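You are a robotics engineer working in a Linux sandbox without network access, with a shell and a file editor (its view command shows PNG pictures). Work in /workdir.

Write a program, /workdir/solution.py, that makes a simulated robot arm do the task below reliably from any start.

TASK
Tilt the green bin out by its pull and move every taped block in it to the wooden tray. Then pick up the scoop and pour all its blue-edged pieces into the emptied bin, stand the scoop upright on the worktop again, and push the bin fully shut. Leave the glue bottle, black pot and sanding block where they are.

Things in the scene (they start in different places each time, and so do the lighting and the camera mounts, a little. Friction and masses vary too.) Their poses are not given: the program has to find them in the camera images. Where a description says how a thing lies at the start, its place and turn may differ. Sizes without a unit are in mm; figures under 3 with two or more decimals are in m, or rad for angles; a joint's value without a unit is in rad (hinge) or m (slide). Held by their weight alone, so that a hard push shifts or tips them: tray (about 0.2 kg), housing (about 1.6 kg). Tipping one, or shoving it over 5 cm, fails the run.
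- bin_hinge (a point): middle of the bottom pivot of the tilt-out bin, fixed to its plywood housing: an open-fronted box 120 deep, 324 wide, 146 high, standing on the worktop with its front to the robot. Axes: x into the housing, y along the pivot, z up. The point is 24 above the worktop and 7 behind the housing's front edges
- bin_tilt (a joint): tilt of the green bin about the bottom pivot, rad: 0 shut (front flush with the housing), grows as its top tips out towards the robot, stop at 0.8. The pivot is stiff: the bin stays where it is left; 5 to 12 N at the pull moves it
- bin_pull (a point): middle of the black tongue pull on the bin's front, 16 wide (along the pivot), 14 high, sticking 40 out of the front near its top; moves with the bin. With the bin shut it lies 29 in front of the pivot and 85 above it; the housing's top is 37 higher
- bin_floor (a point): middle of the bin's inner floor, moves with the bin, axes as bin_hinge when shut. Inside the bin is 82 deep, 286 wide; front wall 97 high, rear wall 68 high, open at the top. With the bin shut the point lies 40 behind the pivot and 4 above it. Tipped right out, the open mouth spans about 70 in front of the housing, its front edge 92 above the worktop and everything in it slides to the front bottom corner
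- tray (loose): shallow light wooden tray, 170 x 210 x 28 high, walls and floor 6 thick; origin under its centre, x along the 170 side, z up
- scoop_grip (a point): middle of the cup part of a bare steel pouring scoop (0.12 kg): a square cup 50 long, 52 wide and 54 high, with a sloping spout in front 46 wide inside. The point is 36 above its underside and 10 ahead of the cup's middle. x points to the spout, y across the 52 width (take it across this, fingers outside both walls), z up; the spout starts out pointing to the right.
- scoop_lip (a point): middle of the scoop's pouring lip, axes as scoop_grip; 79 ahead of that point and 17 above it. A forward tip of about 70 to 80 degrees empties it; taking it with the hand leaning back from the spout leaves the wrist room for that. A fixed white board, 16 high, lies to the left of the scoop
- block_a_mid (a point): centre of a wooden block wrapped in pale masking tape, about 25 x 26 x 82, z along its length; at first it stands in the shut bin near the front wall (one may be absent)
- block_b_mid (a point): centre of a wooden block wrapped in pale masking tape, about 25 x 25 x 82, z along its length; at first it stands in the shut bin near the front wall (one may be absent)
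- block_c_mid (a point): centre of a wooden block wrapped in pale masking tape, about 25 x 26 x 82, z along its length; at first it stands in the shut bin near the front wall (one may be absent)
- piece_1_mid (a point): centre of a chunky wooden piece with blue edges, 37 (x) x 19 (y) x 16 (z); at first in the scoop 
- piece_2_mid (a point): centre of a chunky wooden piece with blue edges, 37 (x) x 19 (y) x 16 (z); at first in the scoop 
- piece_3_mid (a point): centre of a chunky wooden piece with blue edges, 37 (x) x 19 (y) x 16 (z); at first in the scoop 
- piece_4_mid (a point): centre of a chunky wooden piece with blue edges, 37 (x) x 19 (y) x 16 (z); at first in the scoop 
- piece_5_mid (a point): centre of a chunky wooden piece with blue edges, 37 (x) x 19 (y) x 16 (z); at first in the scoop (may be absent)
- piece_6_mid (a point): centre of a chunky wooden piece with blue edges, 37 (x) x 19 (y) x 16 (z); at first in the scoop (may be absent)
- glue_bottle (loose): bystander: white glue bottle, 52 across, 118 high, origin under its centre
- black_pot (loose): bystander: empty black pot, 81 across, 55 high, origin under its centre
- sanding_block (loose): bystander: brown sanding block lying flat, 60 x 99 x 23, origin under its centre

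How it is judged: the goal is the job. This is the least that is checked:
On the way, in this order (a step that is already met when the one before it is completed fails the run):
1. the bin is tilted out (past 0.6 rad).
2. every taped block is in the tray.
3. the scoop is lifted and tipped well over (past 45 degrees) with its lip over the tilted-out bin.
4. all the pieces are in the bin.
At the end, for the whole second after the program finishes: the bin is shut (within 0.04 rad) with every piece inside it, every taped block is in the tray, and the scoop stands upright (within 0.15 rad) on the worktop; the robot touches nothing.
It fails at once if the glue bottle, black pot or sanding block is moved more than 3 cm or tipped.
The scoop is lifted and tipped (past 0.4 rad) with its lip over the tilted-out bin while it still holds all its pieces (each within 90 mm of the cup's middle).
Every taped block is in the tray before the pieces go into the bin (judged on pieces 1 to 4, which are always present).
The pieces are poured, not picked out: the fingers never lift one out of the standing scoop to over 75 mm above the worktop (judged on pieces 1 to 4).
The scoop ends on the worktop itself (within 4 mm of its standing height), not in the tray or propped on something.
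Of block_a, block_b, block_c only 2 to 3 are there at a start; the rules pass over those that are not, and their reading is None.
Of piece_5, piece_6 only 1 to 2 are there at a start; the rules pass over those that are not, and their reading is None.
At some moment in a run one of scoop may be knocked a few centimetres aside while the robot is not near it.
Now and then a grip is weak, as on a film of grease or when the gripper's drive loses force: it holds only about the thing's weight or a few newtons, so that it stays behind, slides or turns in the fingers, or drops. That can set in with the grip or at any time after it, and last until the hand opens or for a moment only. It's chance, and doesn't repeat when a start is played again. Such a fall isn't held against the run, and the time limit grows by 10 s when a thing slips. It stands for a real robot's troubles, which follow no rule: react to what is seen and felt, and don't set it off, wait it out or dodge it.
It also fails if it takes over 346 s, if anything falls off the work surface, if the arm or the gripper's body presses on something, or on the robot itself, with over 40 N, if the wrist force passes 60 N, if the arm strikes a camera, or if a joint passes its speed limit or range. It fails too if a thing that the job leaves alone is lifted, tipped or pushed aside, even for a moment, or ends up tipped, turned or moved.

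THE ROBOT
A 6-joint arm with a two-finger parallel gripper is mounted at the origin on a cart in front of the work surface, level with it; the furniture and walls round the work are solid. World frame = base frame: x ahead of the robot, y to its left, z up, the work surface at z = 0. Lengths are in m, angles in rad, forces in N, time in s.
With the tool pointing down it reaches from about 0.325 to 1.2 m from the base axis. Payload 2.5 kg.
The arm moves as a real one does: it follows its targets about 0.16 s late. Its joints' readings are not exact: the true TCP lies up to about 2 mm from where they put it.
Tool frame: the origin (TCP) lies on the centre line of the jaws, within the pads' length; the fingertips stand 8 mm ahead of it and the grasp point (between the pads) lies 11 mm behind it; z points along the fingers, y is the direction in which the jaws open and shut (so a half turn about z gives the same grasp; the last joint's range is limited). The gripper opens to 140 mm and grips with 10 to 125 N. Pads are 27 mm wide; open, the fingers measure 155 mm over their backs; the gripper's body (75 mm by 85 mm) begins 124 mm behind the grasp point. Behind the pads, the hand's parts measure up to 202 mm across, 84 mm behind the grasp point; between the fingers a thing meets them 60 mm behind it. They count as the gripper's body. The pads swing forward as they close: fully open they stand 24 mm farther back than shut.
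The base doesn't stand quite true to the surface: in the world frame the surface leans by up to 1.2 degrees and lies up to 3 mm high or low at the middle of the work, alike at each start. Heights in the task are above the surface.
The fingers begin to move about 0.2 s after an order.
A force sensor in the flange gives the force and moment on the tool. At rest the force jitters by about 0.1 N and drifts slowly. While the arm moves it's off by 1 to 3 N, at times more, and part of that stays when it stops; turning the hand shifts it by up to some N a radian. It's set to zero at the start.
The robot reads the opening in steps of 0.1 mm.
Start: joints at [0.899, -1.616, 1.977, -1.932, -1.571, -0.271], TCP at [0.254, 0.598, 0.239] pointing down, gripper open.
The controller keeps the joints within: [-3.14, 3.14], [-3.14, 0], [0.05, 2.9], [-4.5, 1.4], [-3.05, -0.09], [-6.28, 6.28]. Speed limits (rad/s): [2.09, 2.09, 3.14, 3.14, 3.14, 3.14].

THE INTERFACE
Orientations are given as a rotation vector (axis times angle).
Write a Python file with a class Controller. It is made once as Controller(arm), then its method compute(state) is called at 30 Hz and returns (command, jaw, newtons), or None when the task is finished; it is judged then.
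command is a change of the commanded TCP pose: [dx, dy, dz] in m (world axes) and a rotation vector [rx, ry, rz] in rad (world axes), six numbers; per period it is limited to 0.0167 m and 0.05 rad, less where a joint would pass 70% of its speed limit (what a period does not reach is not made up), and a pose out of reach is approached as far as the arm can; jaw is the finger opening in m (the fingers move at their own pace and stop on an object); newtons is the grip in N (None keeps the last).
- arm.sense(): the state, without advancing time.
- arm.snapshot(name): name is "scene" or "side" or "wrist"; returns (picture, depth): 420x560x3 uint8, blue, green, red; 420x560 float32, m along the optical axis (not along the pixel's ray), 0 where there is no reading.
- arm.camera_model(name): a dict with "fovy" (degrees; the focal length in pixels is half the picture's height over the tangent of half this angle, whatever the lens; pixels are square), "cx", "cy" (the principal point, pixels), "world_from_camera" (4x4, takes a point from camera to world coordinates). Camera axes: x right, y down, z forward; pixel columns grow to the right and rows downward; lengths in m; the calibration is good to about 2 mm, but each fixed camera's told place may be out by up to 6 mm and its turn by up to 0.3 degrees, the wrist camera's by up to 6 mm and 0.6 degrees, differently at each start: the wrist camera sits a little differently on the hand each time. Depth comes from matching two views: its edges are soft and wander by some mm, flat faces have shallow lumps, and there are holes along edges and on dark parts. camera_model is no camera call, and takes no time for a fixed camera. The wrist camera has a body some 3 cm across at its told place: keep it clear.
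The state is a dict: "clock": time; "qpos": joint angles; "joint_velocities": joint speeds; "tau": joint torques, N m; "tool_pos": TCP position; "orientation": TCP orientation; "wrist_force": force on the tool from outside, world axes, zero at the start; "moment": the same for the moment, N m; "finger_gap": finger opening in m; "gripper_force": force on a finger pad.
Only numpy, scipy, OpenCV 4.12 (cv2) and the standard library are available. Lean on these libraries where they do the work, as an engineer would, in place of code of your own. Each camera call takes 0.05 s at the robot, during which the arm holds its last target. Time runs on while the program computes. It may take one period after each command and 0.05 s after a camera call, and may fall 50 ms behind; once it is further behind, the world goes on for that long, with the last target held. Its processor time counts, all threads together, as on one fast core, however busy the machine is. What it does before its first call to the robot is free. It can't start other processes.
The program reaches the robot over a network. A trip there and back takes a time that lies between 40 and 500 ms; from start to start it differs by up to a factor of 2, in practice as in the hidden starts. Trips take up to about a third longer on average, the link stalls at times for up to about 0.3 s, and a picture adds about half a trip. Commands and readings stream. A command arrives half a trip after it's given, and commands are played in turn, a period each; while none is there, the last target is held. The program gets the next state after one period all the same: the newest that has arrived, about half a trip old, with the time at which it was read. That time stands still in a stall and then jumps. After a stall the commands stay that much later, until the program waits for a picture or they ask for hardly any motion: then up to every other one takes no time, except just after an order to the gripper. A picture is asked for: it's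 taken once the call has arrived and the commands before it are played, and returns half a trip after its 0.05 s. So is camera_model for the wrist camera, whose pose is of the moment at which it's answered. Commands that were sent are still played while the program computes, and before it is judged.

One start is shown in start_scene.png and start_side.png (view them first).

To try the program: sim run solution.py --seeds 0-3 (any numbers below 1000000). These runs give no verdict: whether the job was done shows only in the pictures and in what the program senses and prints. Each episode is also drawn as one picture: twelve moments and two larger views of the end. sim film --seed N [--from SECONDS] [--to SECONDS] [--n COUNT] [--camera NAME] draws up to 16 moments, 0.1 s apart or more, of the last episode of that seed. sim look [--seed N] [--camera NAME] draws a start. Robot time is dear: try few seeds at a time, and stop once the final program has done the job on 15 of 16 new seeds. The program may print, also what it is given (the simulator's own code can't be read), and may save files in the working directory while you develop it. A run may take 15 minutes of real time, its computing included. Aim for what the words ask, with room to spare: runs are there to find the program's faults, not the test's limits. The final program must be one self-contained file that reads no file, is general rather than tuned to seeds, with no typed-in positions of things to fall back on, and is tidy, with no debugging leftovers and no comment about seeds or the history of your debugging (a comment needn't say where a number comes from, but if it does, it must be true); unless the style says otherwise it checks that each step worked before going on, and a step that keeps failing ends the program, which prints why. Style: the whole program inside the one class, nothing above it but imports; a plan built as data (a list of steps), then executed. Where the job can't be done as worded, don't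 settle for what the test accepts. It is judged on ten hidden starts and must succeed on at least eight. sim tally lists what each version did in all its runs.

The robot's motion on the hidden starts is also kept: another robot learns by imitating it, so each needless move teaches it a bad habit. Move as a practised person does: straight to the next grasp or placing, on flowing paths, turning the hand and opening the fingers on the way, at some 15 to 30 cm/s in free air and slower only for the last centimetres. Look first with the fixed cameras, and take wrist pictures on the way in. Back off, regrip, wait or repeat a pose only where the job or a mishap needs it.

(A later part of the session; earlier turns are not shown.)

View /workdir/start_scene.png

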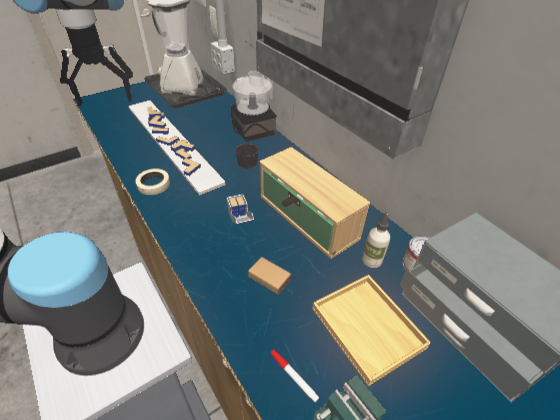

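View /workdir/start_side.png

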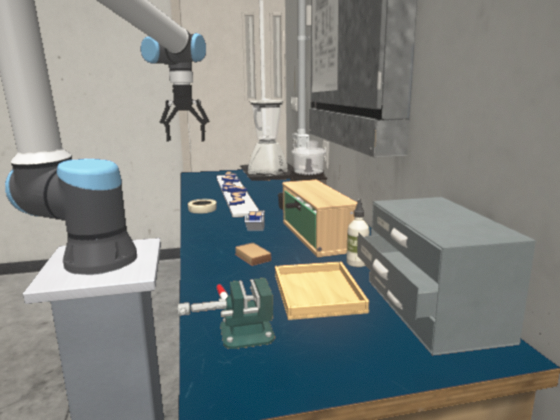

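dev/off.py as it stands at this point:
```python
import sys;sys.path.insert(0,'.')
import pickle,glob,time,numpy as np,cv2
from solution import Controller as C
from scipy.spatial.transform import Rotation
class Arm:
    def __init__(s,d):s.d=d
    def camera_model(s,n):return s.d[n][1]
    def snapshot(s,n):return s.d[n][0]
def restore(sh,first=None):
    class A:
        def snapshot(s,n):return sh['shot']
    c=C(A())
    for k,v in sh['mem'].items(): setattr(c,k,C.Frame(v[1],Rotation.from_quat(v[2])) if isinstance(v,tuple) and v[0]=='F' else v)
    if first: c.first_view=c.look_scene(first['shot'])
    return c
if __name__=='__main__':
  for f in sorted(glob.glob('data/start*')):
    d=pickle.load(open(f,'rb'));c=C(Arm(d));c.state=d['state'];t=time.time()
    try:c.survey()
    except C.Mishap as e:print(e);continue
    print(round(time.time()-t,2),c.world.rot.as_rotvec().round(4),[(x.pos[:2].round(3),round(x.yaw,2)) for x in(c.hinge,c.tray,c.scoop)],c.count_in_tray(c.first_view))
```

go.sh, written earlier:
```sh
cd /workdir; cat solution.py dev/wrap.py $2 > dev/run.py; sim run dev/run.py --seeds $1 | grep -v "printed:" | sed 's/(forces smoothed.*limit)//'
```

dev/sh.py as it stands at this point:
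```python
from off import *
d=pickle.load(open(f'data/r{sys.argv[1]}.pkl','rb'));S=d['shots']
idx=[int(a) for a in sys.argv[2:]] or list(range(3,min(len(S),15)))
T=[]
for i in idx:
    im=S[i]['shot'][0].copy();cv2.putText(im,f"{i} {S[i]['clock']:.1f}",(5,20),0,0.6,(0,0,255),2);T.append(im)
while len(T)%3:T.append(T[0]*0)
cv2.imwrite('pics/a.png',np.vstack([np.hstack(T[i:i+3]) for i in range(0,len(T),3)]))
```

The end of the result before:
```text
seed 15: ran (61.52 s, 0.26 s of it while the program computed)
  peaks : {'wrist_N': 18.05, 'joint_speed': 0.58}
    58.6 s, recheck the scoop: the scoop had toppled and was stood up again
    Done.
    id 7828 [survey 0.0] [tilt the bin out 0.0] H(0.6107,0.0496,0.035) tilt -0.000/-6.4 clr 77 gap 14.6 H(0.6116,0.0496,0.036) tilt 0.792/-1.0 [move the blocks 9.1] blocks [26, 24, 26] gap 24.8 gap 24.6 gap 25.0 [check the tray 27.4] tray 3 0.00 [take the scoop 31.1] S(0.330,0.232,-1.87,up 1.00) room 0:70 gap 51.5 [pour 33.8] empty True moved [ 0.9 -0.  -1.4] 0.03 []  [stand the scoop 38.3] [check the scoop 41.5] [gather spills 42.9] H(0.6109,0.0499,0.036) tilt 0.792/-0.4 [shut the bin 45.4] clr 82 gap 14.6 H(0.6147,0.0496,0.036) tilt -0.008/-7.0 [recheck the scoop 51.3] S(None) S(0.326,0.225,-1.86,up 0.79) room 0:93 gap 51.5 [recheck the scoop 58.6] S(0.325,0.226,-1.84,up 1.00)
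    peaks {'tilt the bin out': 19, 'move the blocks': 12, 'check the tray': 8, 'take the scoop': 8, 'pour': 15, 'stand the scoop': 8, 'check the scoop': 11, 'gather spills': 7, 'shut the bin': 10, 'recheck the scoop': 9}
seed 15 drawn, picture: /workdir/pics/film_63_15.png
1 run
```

```bash
cd /workdir && bash dev/go.sh 16-19 | sed 's/dT\[[^]]*\] //g'
```

```text
seed 16: ran (54.25 s, 0.47 s of it while the program computed)
  peaks : {'wrist_N': 19.89, 'joint_speed': 0.57}
    Done.
    id 9320 [survey 0.0] [tilt the bin out 0.0] H(0.5705,0.0615,0.074) tilt -0.004/-6.4 clr 58 gap 14.6 H(0.5708,0.0610,0.075) tilt 0.796/-0.5 [move the blocks 9.7] blocks [26, 25, 25] gap 24.9 gap 25.0 gap 24.8 [check the tray 27.6] tray 3 0.00 [take the scoop 31.2] S(0.359,0.295,-1.48,up 1.00) room 0:16 gap 51.5 [pour 34.1] empty True moved [ 0.5  0.  -1.6] 0.01 []  [stand the scoop 38.5] [check the scoop 41.8] S(0.357,0.295,-1.45,up 1.00) [gather spills 43.0] H(0.5712,0.0614,0.076) tilt 0.800/-0.5 [shut the bin 46.0] clr 53 gap 14.6 H(0.5745,0.0615,0.075) tilt 0.008/-6.4 [recheck the scoop 52.3] S(0.361,0.294,-1.51,up 1.00)
    peaks {'tilt the bin out': 22, 'move the blocks': 17, 'check the tray': 10, 'take the scoop': 10, 'pour': 13, 'stand the scoop': 15, 'check the scoop': 10, 'gather spills': 12, 'shut the bin': 15, 'recheck the scoop': 6}
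seed 17: ran (56.22 s, 0.24 s of it while the program computed)
  peaks : {'wrist_N': 18.31, 'joint_speed': 0.57}
    25.2 s, move the blocks: the thing slipped out of the fingers
    Done.
    id 10525 [survey 0.0] [tilt the bin out 0.0] H(0.5585,0.0644,-0.071) tilt -0.008/-5.2 clr 8 gap 14.5 H(0.5585,0.0635,-0.067) tilt 0.792/0.7 [move the blocks 8.9] blocks [28, 25, 25] gap 25.8 gap 25.0 gap 24.8 [move the blocks 25.2] H(0.5589,0.0634,-0.069) tilt 0.788/0.2 blocks [25] tray 2 0.00 gap 24.8 [check the tray 31.7] tray 3 0.00 [take the scoop 35.2] S(0.401,0.185,-1.80,up 1.00) room 0:23 gap 51.5 [pour 37.9] empty True moved [ 1.4  0.  -2.9] 0.00 []  [stand the scoop 41.6] [check the scoop 44.6] S(0.399,0.187,-1.79,up 1.00) [gather spills 45.8] H(0.5589,0.0638,-0.067) tilt 0.796/0.9 [shut the bin 48.4] clr 10 gap 14.5 H(0.5607,0.0623,-0.066) tilt -0.000/-4.7 [recheck the scoop 54.3] S(None)
    peaks {'tilt the bin out': 20, 'move the blocks': 10, 'check the tray': 8, 'take the scoop': 9, 'pour': 9, 'stand the scoop': 8, 'check the scoop': 8, 'gather spills': 8, 'shut the bin': 11, 'recheck the scoop': 4}
seed 18: ran (55.43 s, 0.45 s of it while the program computed)
  peaks : {'wrist_N': 19.55, 'joint_speed': 0.56}
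    Done.
    id 10393 [survey 0.0] [tilt the bin out 0.0] H(0.5755,0.0858,-0.109) tilt -0.004/-5.8 clr 6 gap 14.6 H(0.5760,0.0854,-0.108) tilt 0.796/0.3 [move the blocks 10.3] blocks [27, 24, 25] gap 25.0 gap 24.8 gap 25.0 [check the tray 29.4] tray 3 0.00 [take the scoop 32.6] S(0.465,0.166,-1.84,up 1.00) room 34:6 gap 54.4 [pour 35.9] empty True moved [ 2.3  0.  -5.5] 0.02 []  [stand the scoop 39.4] [check the scoop 42.7] S(0.467,0.168,-1.82,up 1.00) [gather spills 44.1] H(0.5757,0.0855,-0.108) tilt 0.784/-0.4 [shut the bin 46.9] clr 9 gap 14.6 H(0.5778,0.0844,-0.108) tilt -0.000/-5.8 [recheck the scoop 53.4] S(0.465,0.172,-1.81,up 1.00)
    peaks {'tilt the bin out': 20, 'move the blocks': 11, 'check the tray': 10, 'take the scoop': 10, 'pour': 15, 'stand the scoop': 10, 'check the scoop': 10, 'gather spills': 10, 'shut the bin': 11, 'recheck the scoop': 5}
seed 19: ran (45.83 s, 0.32 s of it while the program computed)
  peaks : {'wrist_N': 19.64, 'joint_speed': 0.57}
    Done.
    id 10167 [survey 0.0] [tilt the bin out 0.0] H(0.5722,0.0654,-0.116) tilt -0.004/-6.4 clr 57 gap 14.6 H(0.5721,0.0652,-0.114) tilt 0.804/0.1 [move the blocks 8.9] blocks [24, 26] gap 24.9 gap 25.0 [check the tray 21.1] tray 2 0.00 [take the scoop 24.8] S(0.430,0.272,-1.45,up 1.00) room 0:33 gap 51.5 [pour 27.4] empty True moved [0.6 0.  0.4] 0.01 []  [stand the scoop 31.4] [check the scoop 34.5] S(0.428,0.273,-1.44,up 1.00) [gather spills 35.6] H(0.5724,0.0644,-0.113) tilt 0.800/-0.3 [shut the bin 38.0] clr 49 gap 14.6 H(0.5757,0.0628,-0.110) tilt -0.000/-6.4 [recheck the scoop 44.0] S(0.432,0.272,-1.45,up 1.00)
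    peaks {'tilt the bin out': 21, 'move the blocks': 9, 'check the tray': 5, 'take the scoop': 3, 'pour': 5, 'stand the scoop': 6, 'check the scoop': 4, 'gather spills': 4, 'shut the bin': 18, 'recheck the scoop': 2}
seed 16 drawn, picture: /workdir/pics/film_67_16.png
seed 17 drawn, picture: /workdir/pics/film_67_17.png
seed 18 drawn, picture: /workdir/pics/film_67_18.png
seed 19 drawn, picture: /workdir/pics/film_67_19.png
4 run
```

```bash
cd /workdir && cat > dev/ends.py <<'E'
import sys,cv2,glob,os,numpy as np
R=[]
for s in sys.argv[1:]:
    f=max(glob.glob(f'pics/film_*_{s}.png'),key=os.path.getmtime);im=cv2.imread(f)
    a=np.vstack([im[0:225,0:300],im[450:675,900:1200]]);b=np.vstack([im[450:675,300:600],im[450:675,600:900]])
    r=np.hstack([a,b,im[675:1125]]);cv2.putText(r,s,(620,60),0,1.2,(0,0,255),3);R.append(r)
cv2.imwrite('pics/a.png',np.vstack(R))
E
python3 dev/ends.py 16 17 18 19
```

View /workdir/pics/a.png

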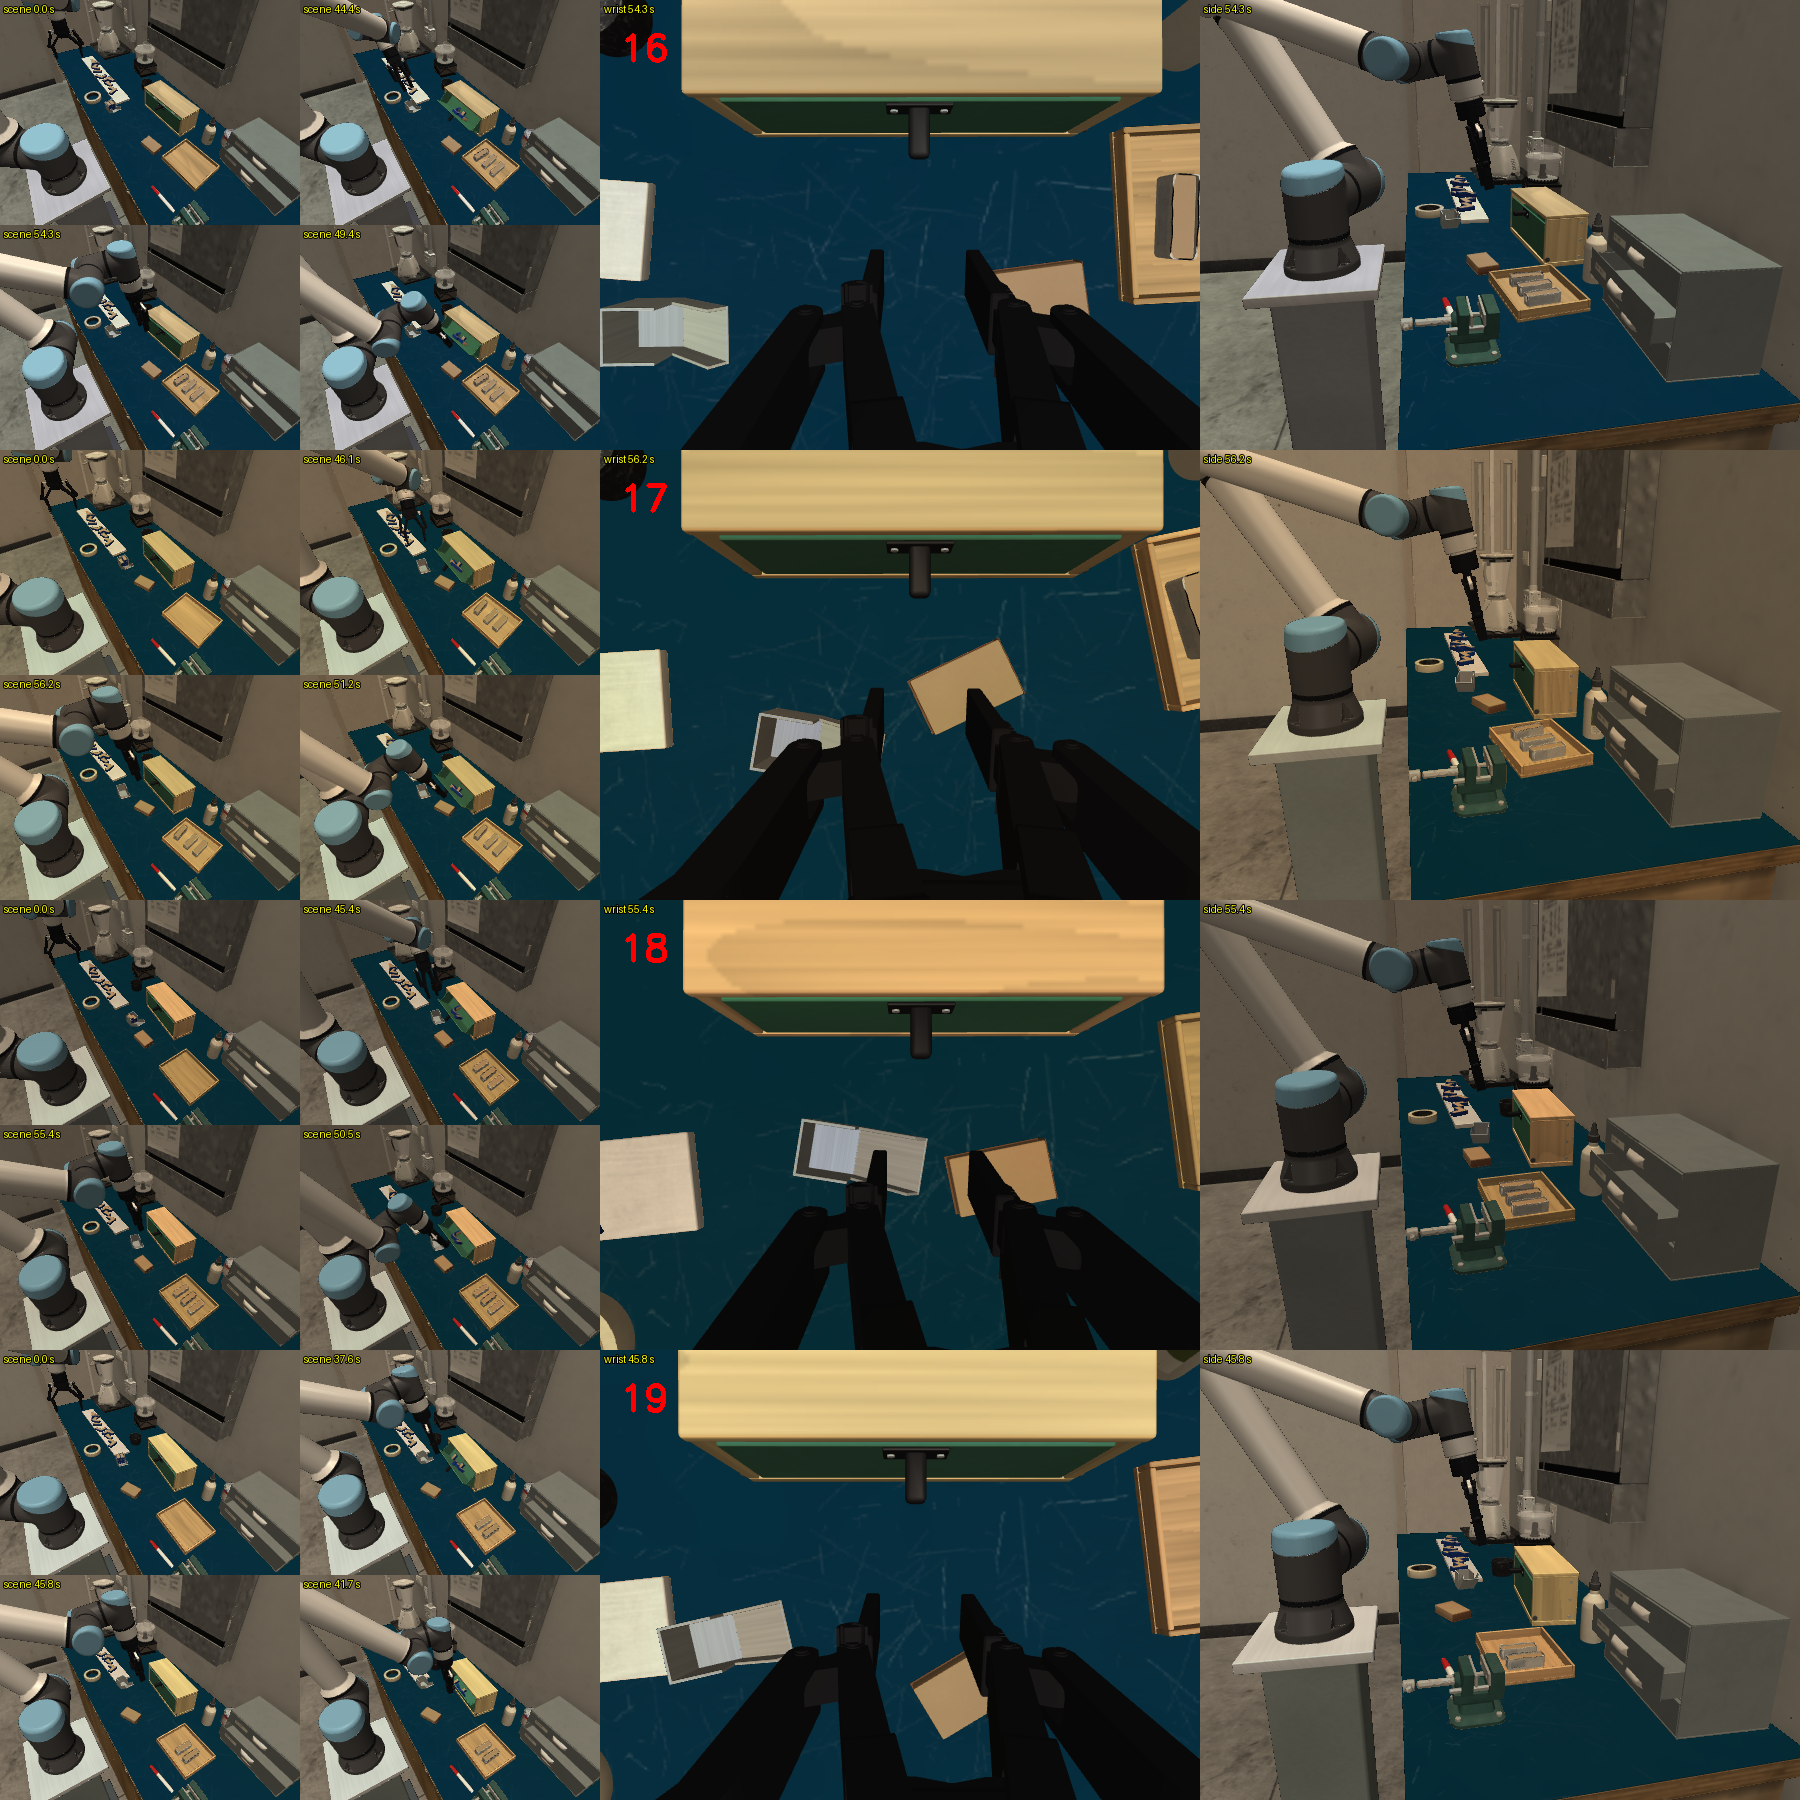

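```bash
cd /workdir && bash dev/go.sh 20-23 | sed 's/dT\[[^]]*\] //g'; python3 dev/ends.py 20 21 22 23
```

View /workdir/pics/a.png

```text
seed 20: ran (53.99 s, 0.3 s of it while the program computed)
  peaks : {'wrist_N': 19.76, 'joint_speed': 0.58}
    Done.
    id 8645 [survey 0.0] [tilt the bin out 0.0] H(0.6064,0.0144,-0.056) tilt -0.008/-7.5 clr 46 gap 14.6 H(0.6062,0.0142,-0.054) tilt 0.804/-0.4 [move the blocks 9.7] blocks [26, 25, 27] gap 24.9 gap 25.0 gap 24.6 [check the tray 28.1] tray 3 0.00 [take the scoop 32.0] S(0.450,0.241,-1.12,up 1.00) room 0:50 gap 51.5 [pour 34.9] empty True moved [ 0.4 -0.   0.4] 0.01 []  [stand the scoop 39.0] [check the scoop 42.2] S(0.450,0.241,-1.12,up 1.00) [gather spills 43.4] H(0.6065,0.0142,-0.053) tilt 0.796/-1.0 [shut the bin 45.9] clr 46 gap 14.6 H(0.6106,0.0133,-0.051) tilt -0.000/-7.6 [recheck the scoop 52.0] S(0.449,0.239,-1.09,up 1.00)
    peaks {'tilt the bin out': 22, 'move the blocks': 11, 'check the tray': 12, 'take the scoop': 14, 'pour': 20, 'stand the scoop': 21, 'check the scoop': 14, 'gather spills': 13, 'shut the bin': 15, 'recheck the scoop': 8}
seed 21: ran (60.88 s, 0.57 s of it while the program computed)
  peaks : {'wrist_N': 19.34, 'joint_speed': 0.56}
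    57.8 s, recheck the scoop: the scoop had toppled and was stood up again
    Done.
    id 9316 [survey 0.0] [tilt the bin out 0.0] H(0.6448,0.0048,-0.102) tilt 0.004/-5.2 clr 67 gap 14.6 H(0.6447,0.0042,-0.099) tilt 0.784/0.2 [move the blocks 9.6] blocks [26, 24, 26] gap 24.8 gap 24.6 gap 25.0 [check the tray 26.1] tray 3 0.00 [take the scoop 29.2] S(0.439,0.230,-1.63,up 1.00) room 0:63 gap 51.5 [pour 32.0] empty True moved [ 1.8 -0.   0.2] 0.00 []  [stand the scoop 36.3] [check the scoop 39.4] S(0.438,0.232,-1.62,up 1.00) [gather spills 40.6] H(0.6451,0.0046,-0.099) tilt 0.788/0.2 [shut the bin 43.2] clr 66 gap 14.5 H(0.6473,0.0040,-0.097) tilt -0.000/-5.2 [recheck the scoop 49.3] S(None) S(0.396,0.150,-1.60,up 0.79) room 0:66 gap 51.5 [recheck the scoop 57.8] S(0.394,0.152,-1.59,up 1.00)
    peaks {'tilt the bin out': 20, 'move the blocks': 8, 'check the tray': 6, 'take the scoop': 7, 'pour': 8, 'stand the scoop': 6, 'check the scoop': 7, 'gather spills': 6, 'shut the bin': 10, 'recheck the scoop': 12}
seed 22: ran (51.65 s, 0.19 s of it while the program computed)
  peaks : {'wrist_N': 20.08, 'joint_speed': 0.57}
    Done.
    id 7688 [survey 0.0] [tilt the bin out 0.0] H(0.6070,0.0153,0.038) tilt -0.004/-7.0 clr 44 gap 14.6 H(0.6075,0.0155,0.038) tilt 0.800/-0.9 [move the blocks 9.6] blocks [26, 25, 25] gap 25.0 gap 24.6 gap 25.0 [check the tray 26.3] tray 3 0.00 [take the scoop 29.9] S(0.439,0.225,-2.08,up 1.00) room 0:47 gap 51.5 [pour 32.6] empty True moved [ 0.5 -0.   0.8] 0.01 []  [stand the scoop 36.7] [check the scoop 39.9] S(0.439,0.226,-2.08,up 1.00) [gather spills 41.1] H(0.6076,0.0152,0.040) tilt 0.800/-1.0 [shut the bin 44.0] clr 43 gap 14.8 H(0.6106,0.0150,0.043) tilt -0.004/-6.5 [recheck the scoop 49.9] S(0.440,0.226,-2.09,up 1.00)
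    peaks {'tilt the bin out': 22, 'move the blocks': 12, 'check the tray': 6, 'take the scoop': 5, 'pour': 8, 'stand the scoop': 6, 'check the scoop': 5, 'gather spills': 6, 'shut the bin': 13, 'recheck the scoop': 3}
seed 23: ran (52.8 s, 0.66 s of it while the program computed)
  peaks : {'wrist_N': 19.53, 'joint_speed': 0.56}
    Done.
    id 9350 [survey 0.0] [tilt the bin out 0.0] H(0.5836,0.1151,-0.102) tilt 0.004/-5.8 clr 3 gap 14.6 H(0.5837,0.1148,-0.100) tilt 0.788/0.2 [move the blocks 9.9] blocks [28, 25] gap 25.5 gap 24.6 [check the tray 23.0] tray 2 0.00 [take the scoop 26.5] S(0.481,0.198,-2.15,up 1.00) room 39:2 gap 54.4 [pour 29.8] empty True moved [ 1.7 -0.  -5.5] 0.03 []  [stand the scoop 33.4] [check the scoop 36.8] S(0.483,0.200,-2.15,up 1.00) [gather spills 38.2] H(0.5873,0.1118,-0.099) tilt 0.804/0.1 [shut the bin 41.2] clr 36 gap 14.6 H(0.5909,0.1108,-0.099) tilt -0.000/-5.8 [recheck the scoop 47.8] S(0.391,0.151,1.09,up 0.79) S(0.423,0.199,-2.14,up 1.00)
    peaks {'tilt the bin out': 24, 'move the blocks': 16, 'check the tray': 18, 'take the scoop': 30, 'pour': 21, 'stand the scoop': 19, 'check the scoop': 22, 'gather spills': 18, 'shut the bin': 18, 'recheck the scoop': 18}
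seed 20 drawn, picture: /workdir/pics/film_71_20.png
seed 21 drawn, picture: /workdir/pics/film_71_21.png
seed 22 drawn, picture: /workdir/pics/film_71_22.png
seed 23 drawn, picture: /workdir/pics/film_71_23.png
4 run
```

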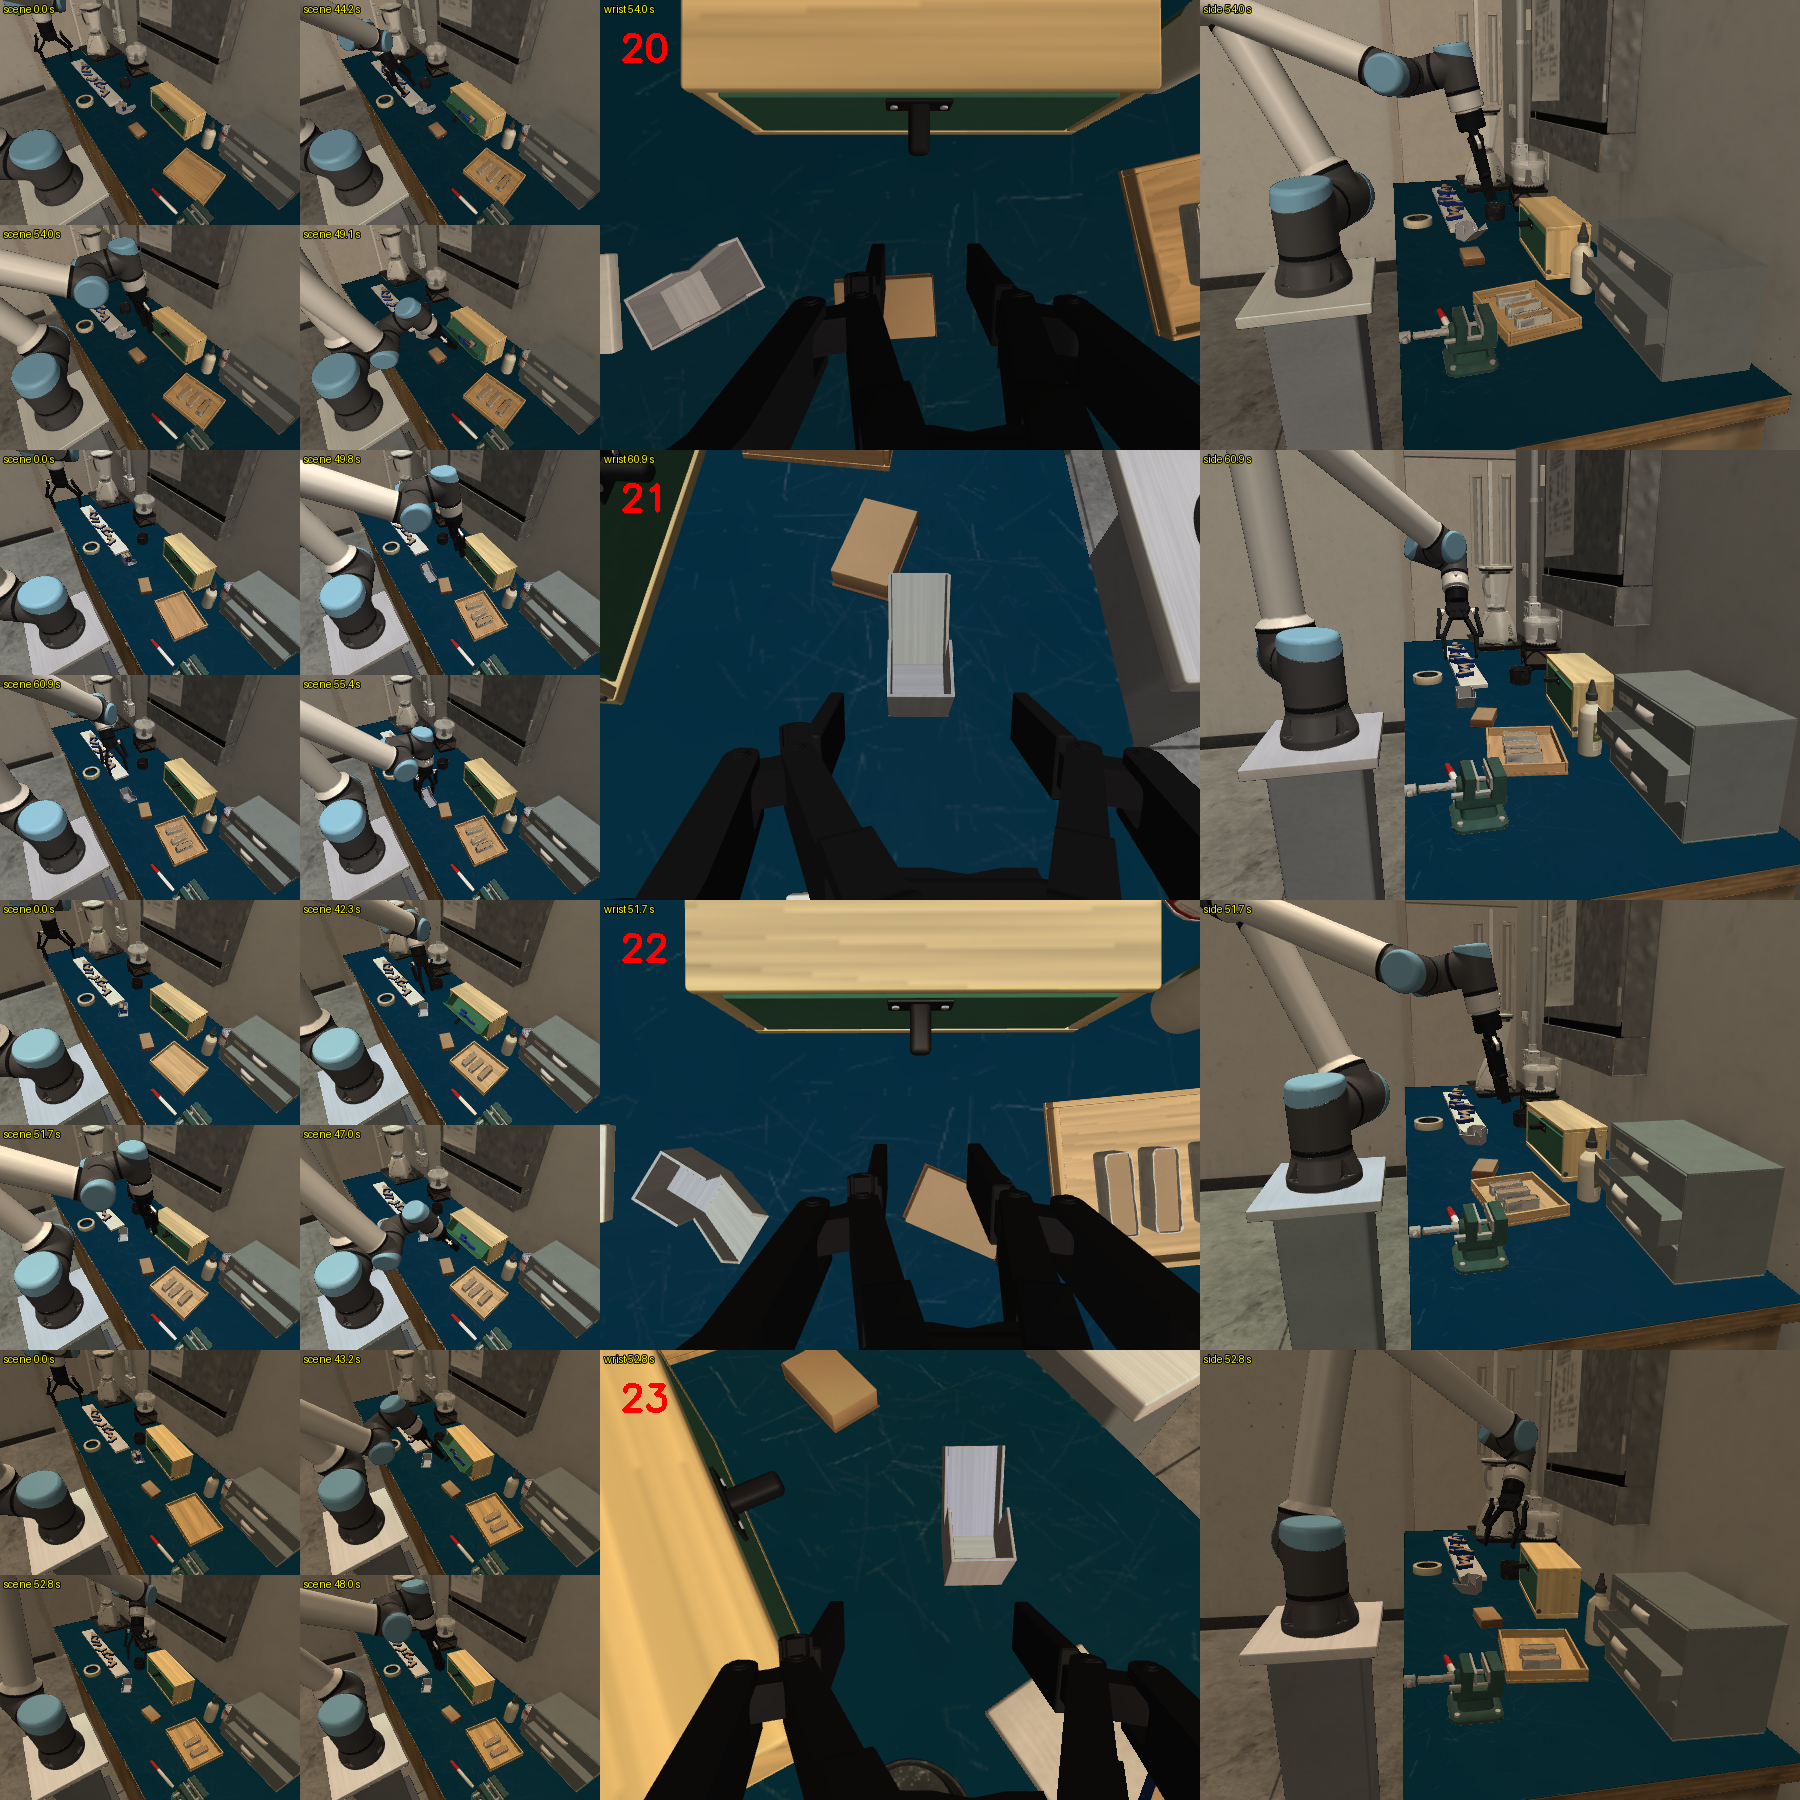

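```bash
cd /workdir && cat > dev/t17.py <<'E'
from off import *
d=pickle.load(open('data/r9350.pkl','rb'));S=d['shots'];L=d['log']
for st,tool,jaw,step,hw in L[::2]:
    if 28.3<st['clock']<31 or 34.8<st['clock']<37.6: print(round(st['clock'],2),st['tool_pos'].round(4),st['wrist_force'].round(0),round(st['finger_gap'],4),round(st['gripper_force'],1),jaw)
sh=S[6];c=restore(sh);c.arm.sense=lambda:sh['state']
v=c.look_wrist();c.scoop=c.fit_scoop(v);p=v.points[v.crisp];p=p[~c.on_scoop(p)]
print(c.hinge.to_local(c.scoop.pos))
for cant in(0.2,0.3,0.4):
  for lean in(0.6,0.45,0.3,0.2):
    g=c.scoop_grasp(c.canted(c.scoop,cant),lean)
    print(cant,lean,[round(1000*c.clearance(g.shifted(z=-r),j,p)) for j in(0.07,0.062) for r in(0.01,0.016)])
E
python3 dev/t17.py; python3 dev/sh.py 9350 4 6 7 8 9 11
```

View /workdir/pics/a.png

```text
28.33 [0.4934 0.2636 0.1332] [-15.  -4.   3.] 0.062 0.0 0.062
28.4 [0.4924 0.2588 0.1285] [-16.  -5.   3.] 0.062 0.0 0.062
28.48 [0.4909 0.2516 0.1216] [-16.  -6.   3.] 0.062 0.0 0.062
28.54 [0.4893 0.2446 0.1148] [-16.  -5.   1.] 0.062 0.0 0.062
28.61 [0.4877 0.2372 0.1076] [-17.  -5.   1.] 0.062 0.0 0.062
28.67 [0.4863 0.2308 0.1014] [-17.  -5.   1.] 0.062 0.0 0.062
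28.73 [0.4847 0.2241 0.0945] [-16.  -5.   1.] 0.062 0.0 0.062
28.8 [0.4837 0.2188 0.0884] [-22.  -1.  14.] 0.062 6.0 0.062
28.88 [0.4827 0.2137 0.0819] [-17.  -4.   1.] 0.062 0.0 0.062
28.94 [0.4821 0.2106 0.0767] [-17.  -4.   1.] 0.062 0.0 0.062
29.0 [0.482  0.2087 0.0726] [-17.  -3.   1.] 0.062 0.0 0.062
29.07 [0.482  0.2067 0.0675] [-17.  -3.   1.] 0.062 0.0 0.062
29.14 [0.4819 0.205  0.063 ] [-17.  -2.   1.] 0.062 0.0 0.062
29.21 [0.4818 0.2034 0.0586] [-17.  -3.   1.] 0.062 0.0 0.062
29.27 [0.4818 0.202  0.0547] [-17.  -2.   1.] 0.062 0.0 0.0
29.33 [0.4817 0.2006 0.0506] [-18.  -3.   1.] 0.062 0.0 0.0
29.41 [0.4817 0.1992 0.0466] [-18.  -3.   0.] 0.062 0.2 0.0
29.48 [0.4816 0.1983 0.044 ] [-17.  -3.   0.] 0.062 0.2 0.0
29.53 [0.4815 0.1977 0.0425] [-17.  -3.   0.] 0.062 0.2 0.0
29.6 [0.4815 0.1974 0.0416] [-17.  -3.   1.] 0.062 0.2 0.0
29.67 [0.4816 0.1973 0.0413] [-18.  -3.   1.] 0.062 0.2 0.0
29.74 [0.4817 0.1972 0.0411] [-16.  -4.   2.] 0.0561 0.9 0.0
29.8 [0.482  0.1972 0.0413] [-19.  -3.   7.] 0.0544 19.3 0.0
29.87 [0.482  0.1972 0.0413] [-19.  -3.   8.] 0.0544 19.4 0.0
29.93 [0.482  0.1972 0.0413] [-19.  -3.   8.] 0.0544 19.4 0.0
30.01 [0.482  0.1972 0.0413] [-19.  -3.   8.] 0.0544 19.4 0.0
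30.07 [0.4819 0.1972 0.0413] [-19.  -3.   8.] 0.0544 19.4 0.0
30.13 [0.482  0.1972 0.0413] [-19.  -3.   8.] 0.0544 19.4 0.0
30.21 [0.4819 0.1972 0.0414] [-18.  -3.   6.] 0.0544 19.3 0.0
30.26 [0.4818 0.1972 0.0415] [-17.  -2.   1.] 0.0542 19.3 0.0
30.34 [0.4814 0.1972 0.0426] [-17.  -3.  -2.] 0.0542 19.4 0.0
30.4 [0.4808 0.1971 0.0443] [-17.  -3.  -2.] 0.0542 19.4 0.0
30.47 [0.4791 0.1973 0.0476] [-16.  -3.  -2.] 0.0542 19.4 0.0
30.54 [0.4751 0.1976 0.0525] [-16.  -3.  -3.] 0.0542 19.4 0.0
30.6 [0.4705 0.1979 0.0572] [-16.  -3.  -2.] 0.0542 19.4 0.0
30.68 [0.4636 0.1984 0.065 ] [-18.  -3.  -3.] 0.0542 19.4 0.0
30.73 [0.4587 0.1988 0.073 ] [-18.  -3.  -4.] 0.0542 19.4 0.0
30.8 [0.4548 0.1989 0.0849] [-19.  -3.  -3.] 0.0542 19.4 0.0
30.87 [0.4527 0.1989 0.0993] [-18.  -3.  -3.] 0.0542 19.4 0.0
30.94 [0.4519 0.1987 0.1175] [-18.  -2.  -2.] 0.0542 19.4 0.0
34.85 [0.5137 0.2018 0.1771] [-16.  -4.  -3.] 0.0534 19.6 0.0
34.93 [0.5075 0.2017 0.1766] [-16.  -5.  -4.] 0.0534 19.6 0.0
34.99 [0.5032 0.2015 0.1762] [-15.  -4.  -3.] 0.0534 19.6 0.0
35.07 [0.4977 0.2013 0.1759] [-16.  -5.  -3.] 0.0534 19.6 0.0
35.12 [0.4934 0.2011 0.1756] [-16.  -5.  -2.] 0.0534 19.6 0.0
35.19 [0.4886 0.2008 0.1754] [-16.  -4.  -2.] 0.0534 19.6 0.0
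35.27 [0.4831 0.2005 0.1751] [-17.  -5.  -2.] 0.0534 19.6 0.0
35.33 [0.4789 0.2003 0.175 ] [-16.  -4.  -2.] 0.0534 19.6 0.0
35.39 [0.474  0.2    0.1749] [-16.  -4.  -2.] 0.0534 19.6 0.0
35.46 [0.4692 0.1998 0.1747] [-17.  -3.  -2.] 0.0534 19.6 0.0
35.52 [0.4644 0.1996 0.1744] [-17.  -3.  -0.] 0.0534 19.6 0.0
35.59 [0.4601 0.1996 0.1732] [-17.  -1.  -0.] 0.0534 19.6 0.0
35.67 [0.4563 0.1998 0.169 ] [-17.  -2.   0.] 0.0534 19.6 0.0
35.73 [0.4541 0.2001 0.1613] [-17.  -2.  -1.] 0.0534 19.6 0.0
35.8 [0.4526 0.2004 0.1495] [-16.  -3.   1.] 0.0534 19.6 0.0
35.86 [0.452  0.2007 0.1366] [-17.  -3.   0.] 0.0534 19.6 0.0
35.92 [0.4518 0.2009 0.1205] [-18.  -4.   0.] 0.0534 19.6 0.0
35.99 [0.4526 0.201  0.1047] [-18.  -2.  -2.] 0.0534 19.6 0.0
36.06 [0.455  0.2008 0.0909] [-18.  -2.  -2.] 0.0534 19.5 0.0
36.12 [0.4589 0.2006 0.081 ] [-18.  -3.  -2.] 0.0534 19.5 0.0
36.19 [0.4653 0.2    0.0713] [-17.  -4.  -2.] 0.0534 19.6 0.0
36.26 [0.4712 0.1996 0.0651] [-17.  -3.  -2.] 0.0534 19.6 0.0
36.32 [0.4754 0.1992 0.0608] [-16.  -3.  -1.] 0.0534 19.6 0.0
36.39 [0.4789 0.199  0.0564] [-17.  -4.  -1.] 0.0534 19.6 0.0
36.46 [0.4804 0.1989 0.0534] [-17.  -3.  -1.] 0.0534 19.6 0.0
36.53 [0.481  0.1989 0.0507] [-17.  -3.  -1.] 0.0534 19.6 0.0
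36.6 [0.4813 0.1989 0.0491] [-17.  -3.  -1.] 0.0534 19.6 0.062
36.66 [0.4814 0.1989 0.0483] [-17.  -3.  -1.] 0.0534 19.6 0.062
36.73 [0.4814 0.1989 0.0477] [-17.  -3.  -1.] 0.0534 19.6 0.062
36.8 [0.4815 0.1989 0.0475] [-17.  -3.  -1.] 0.0534 19.6 0.062
36.86 [0.4815 0.1989 0.0474] [-17.  -3.  -1.] 0.0534 19.6 0.062
36.92 [0.4815 0.1989 0.0474] [-17.  -3.  -1.] 0.0534 19.6 0.062
37.0 [0.4815 0.1989 0.0474] [-17.  -3.  -1.] 0.0534 19.6 0.062
37.07 [0.4815 0.1989 0.0473] [-17.  -3.  -1.] 0.0534 19.6 0.062
37.12 [0.4816 0.1989 0.0474] [-17.  -3.   1.] 0.0615 0.0 0.062
37.19 [0.4816 0.1989 0.0475] [-17.  -3.   0.] 0.062 0.0 0.062
37.27 [0.4815 0.1991 0.0479] [-17.  -3.  -0.] 0.062 0.0 0.09
37.33 [0.4814 0.1996 0.0494] [-17.  -3.  -1.] 0.062 0.0 0.09
37.4 [0.4813 0.2011 0.0541] [-17.  -4.  -1.] 0.062 0.0 0.09
37.46 [0.4812 0.2033 0.0606] [-17.  -4.  -1.] 0.062 0.0 0.09
37.52 [0.4817 0.2071 0.071 ] [-17.  -4.   0.] 0.062 0.0 0.09
37.59 [0.4835 0.2123 0.083 ] [-18.  -3.   1.] 0.062 0.0 0.09
[-0.11005586  0.07291583  0.012     ]
0.2 0.6 [-6, -4, -7, -5]
0.2 0.45 [-3, -3, -3, 0]
0.2 0.3 [0, 0, 2, 2]
0.2 0.2 [1, 1, 4, 4]
0.3 0.6 [-3, -3, -3, -1]
0.3 0.45 [0, 0, 2, 3]
0.3 0.3 [2, 2, 5, 5]
0.3 0.2 [3, 3, 6, 6]
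0.4 0.6 [0, 0, 0, 2]
0.4 0.45 [3, 3, 5, 5]
0.4 0.3 [4, 4, 8, 8]
0.4 0.2 [6, 6, 8, 8]
```

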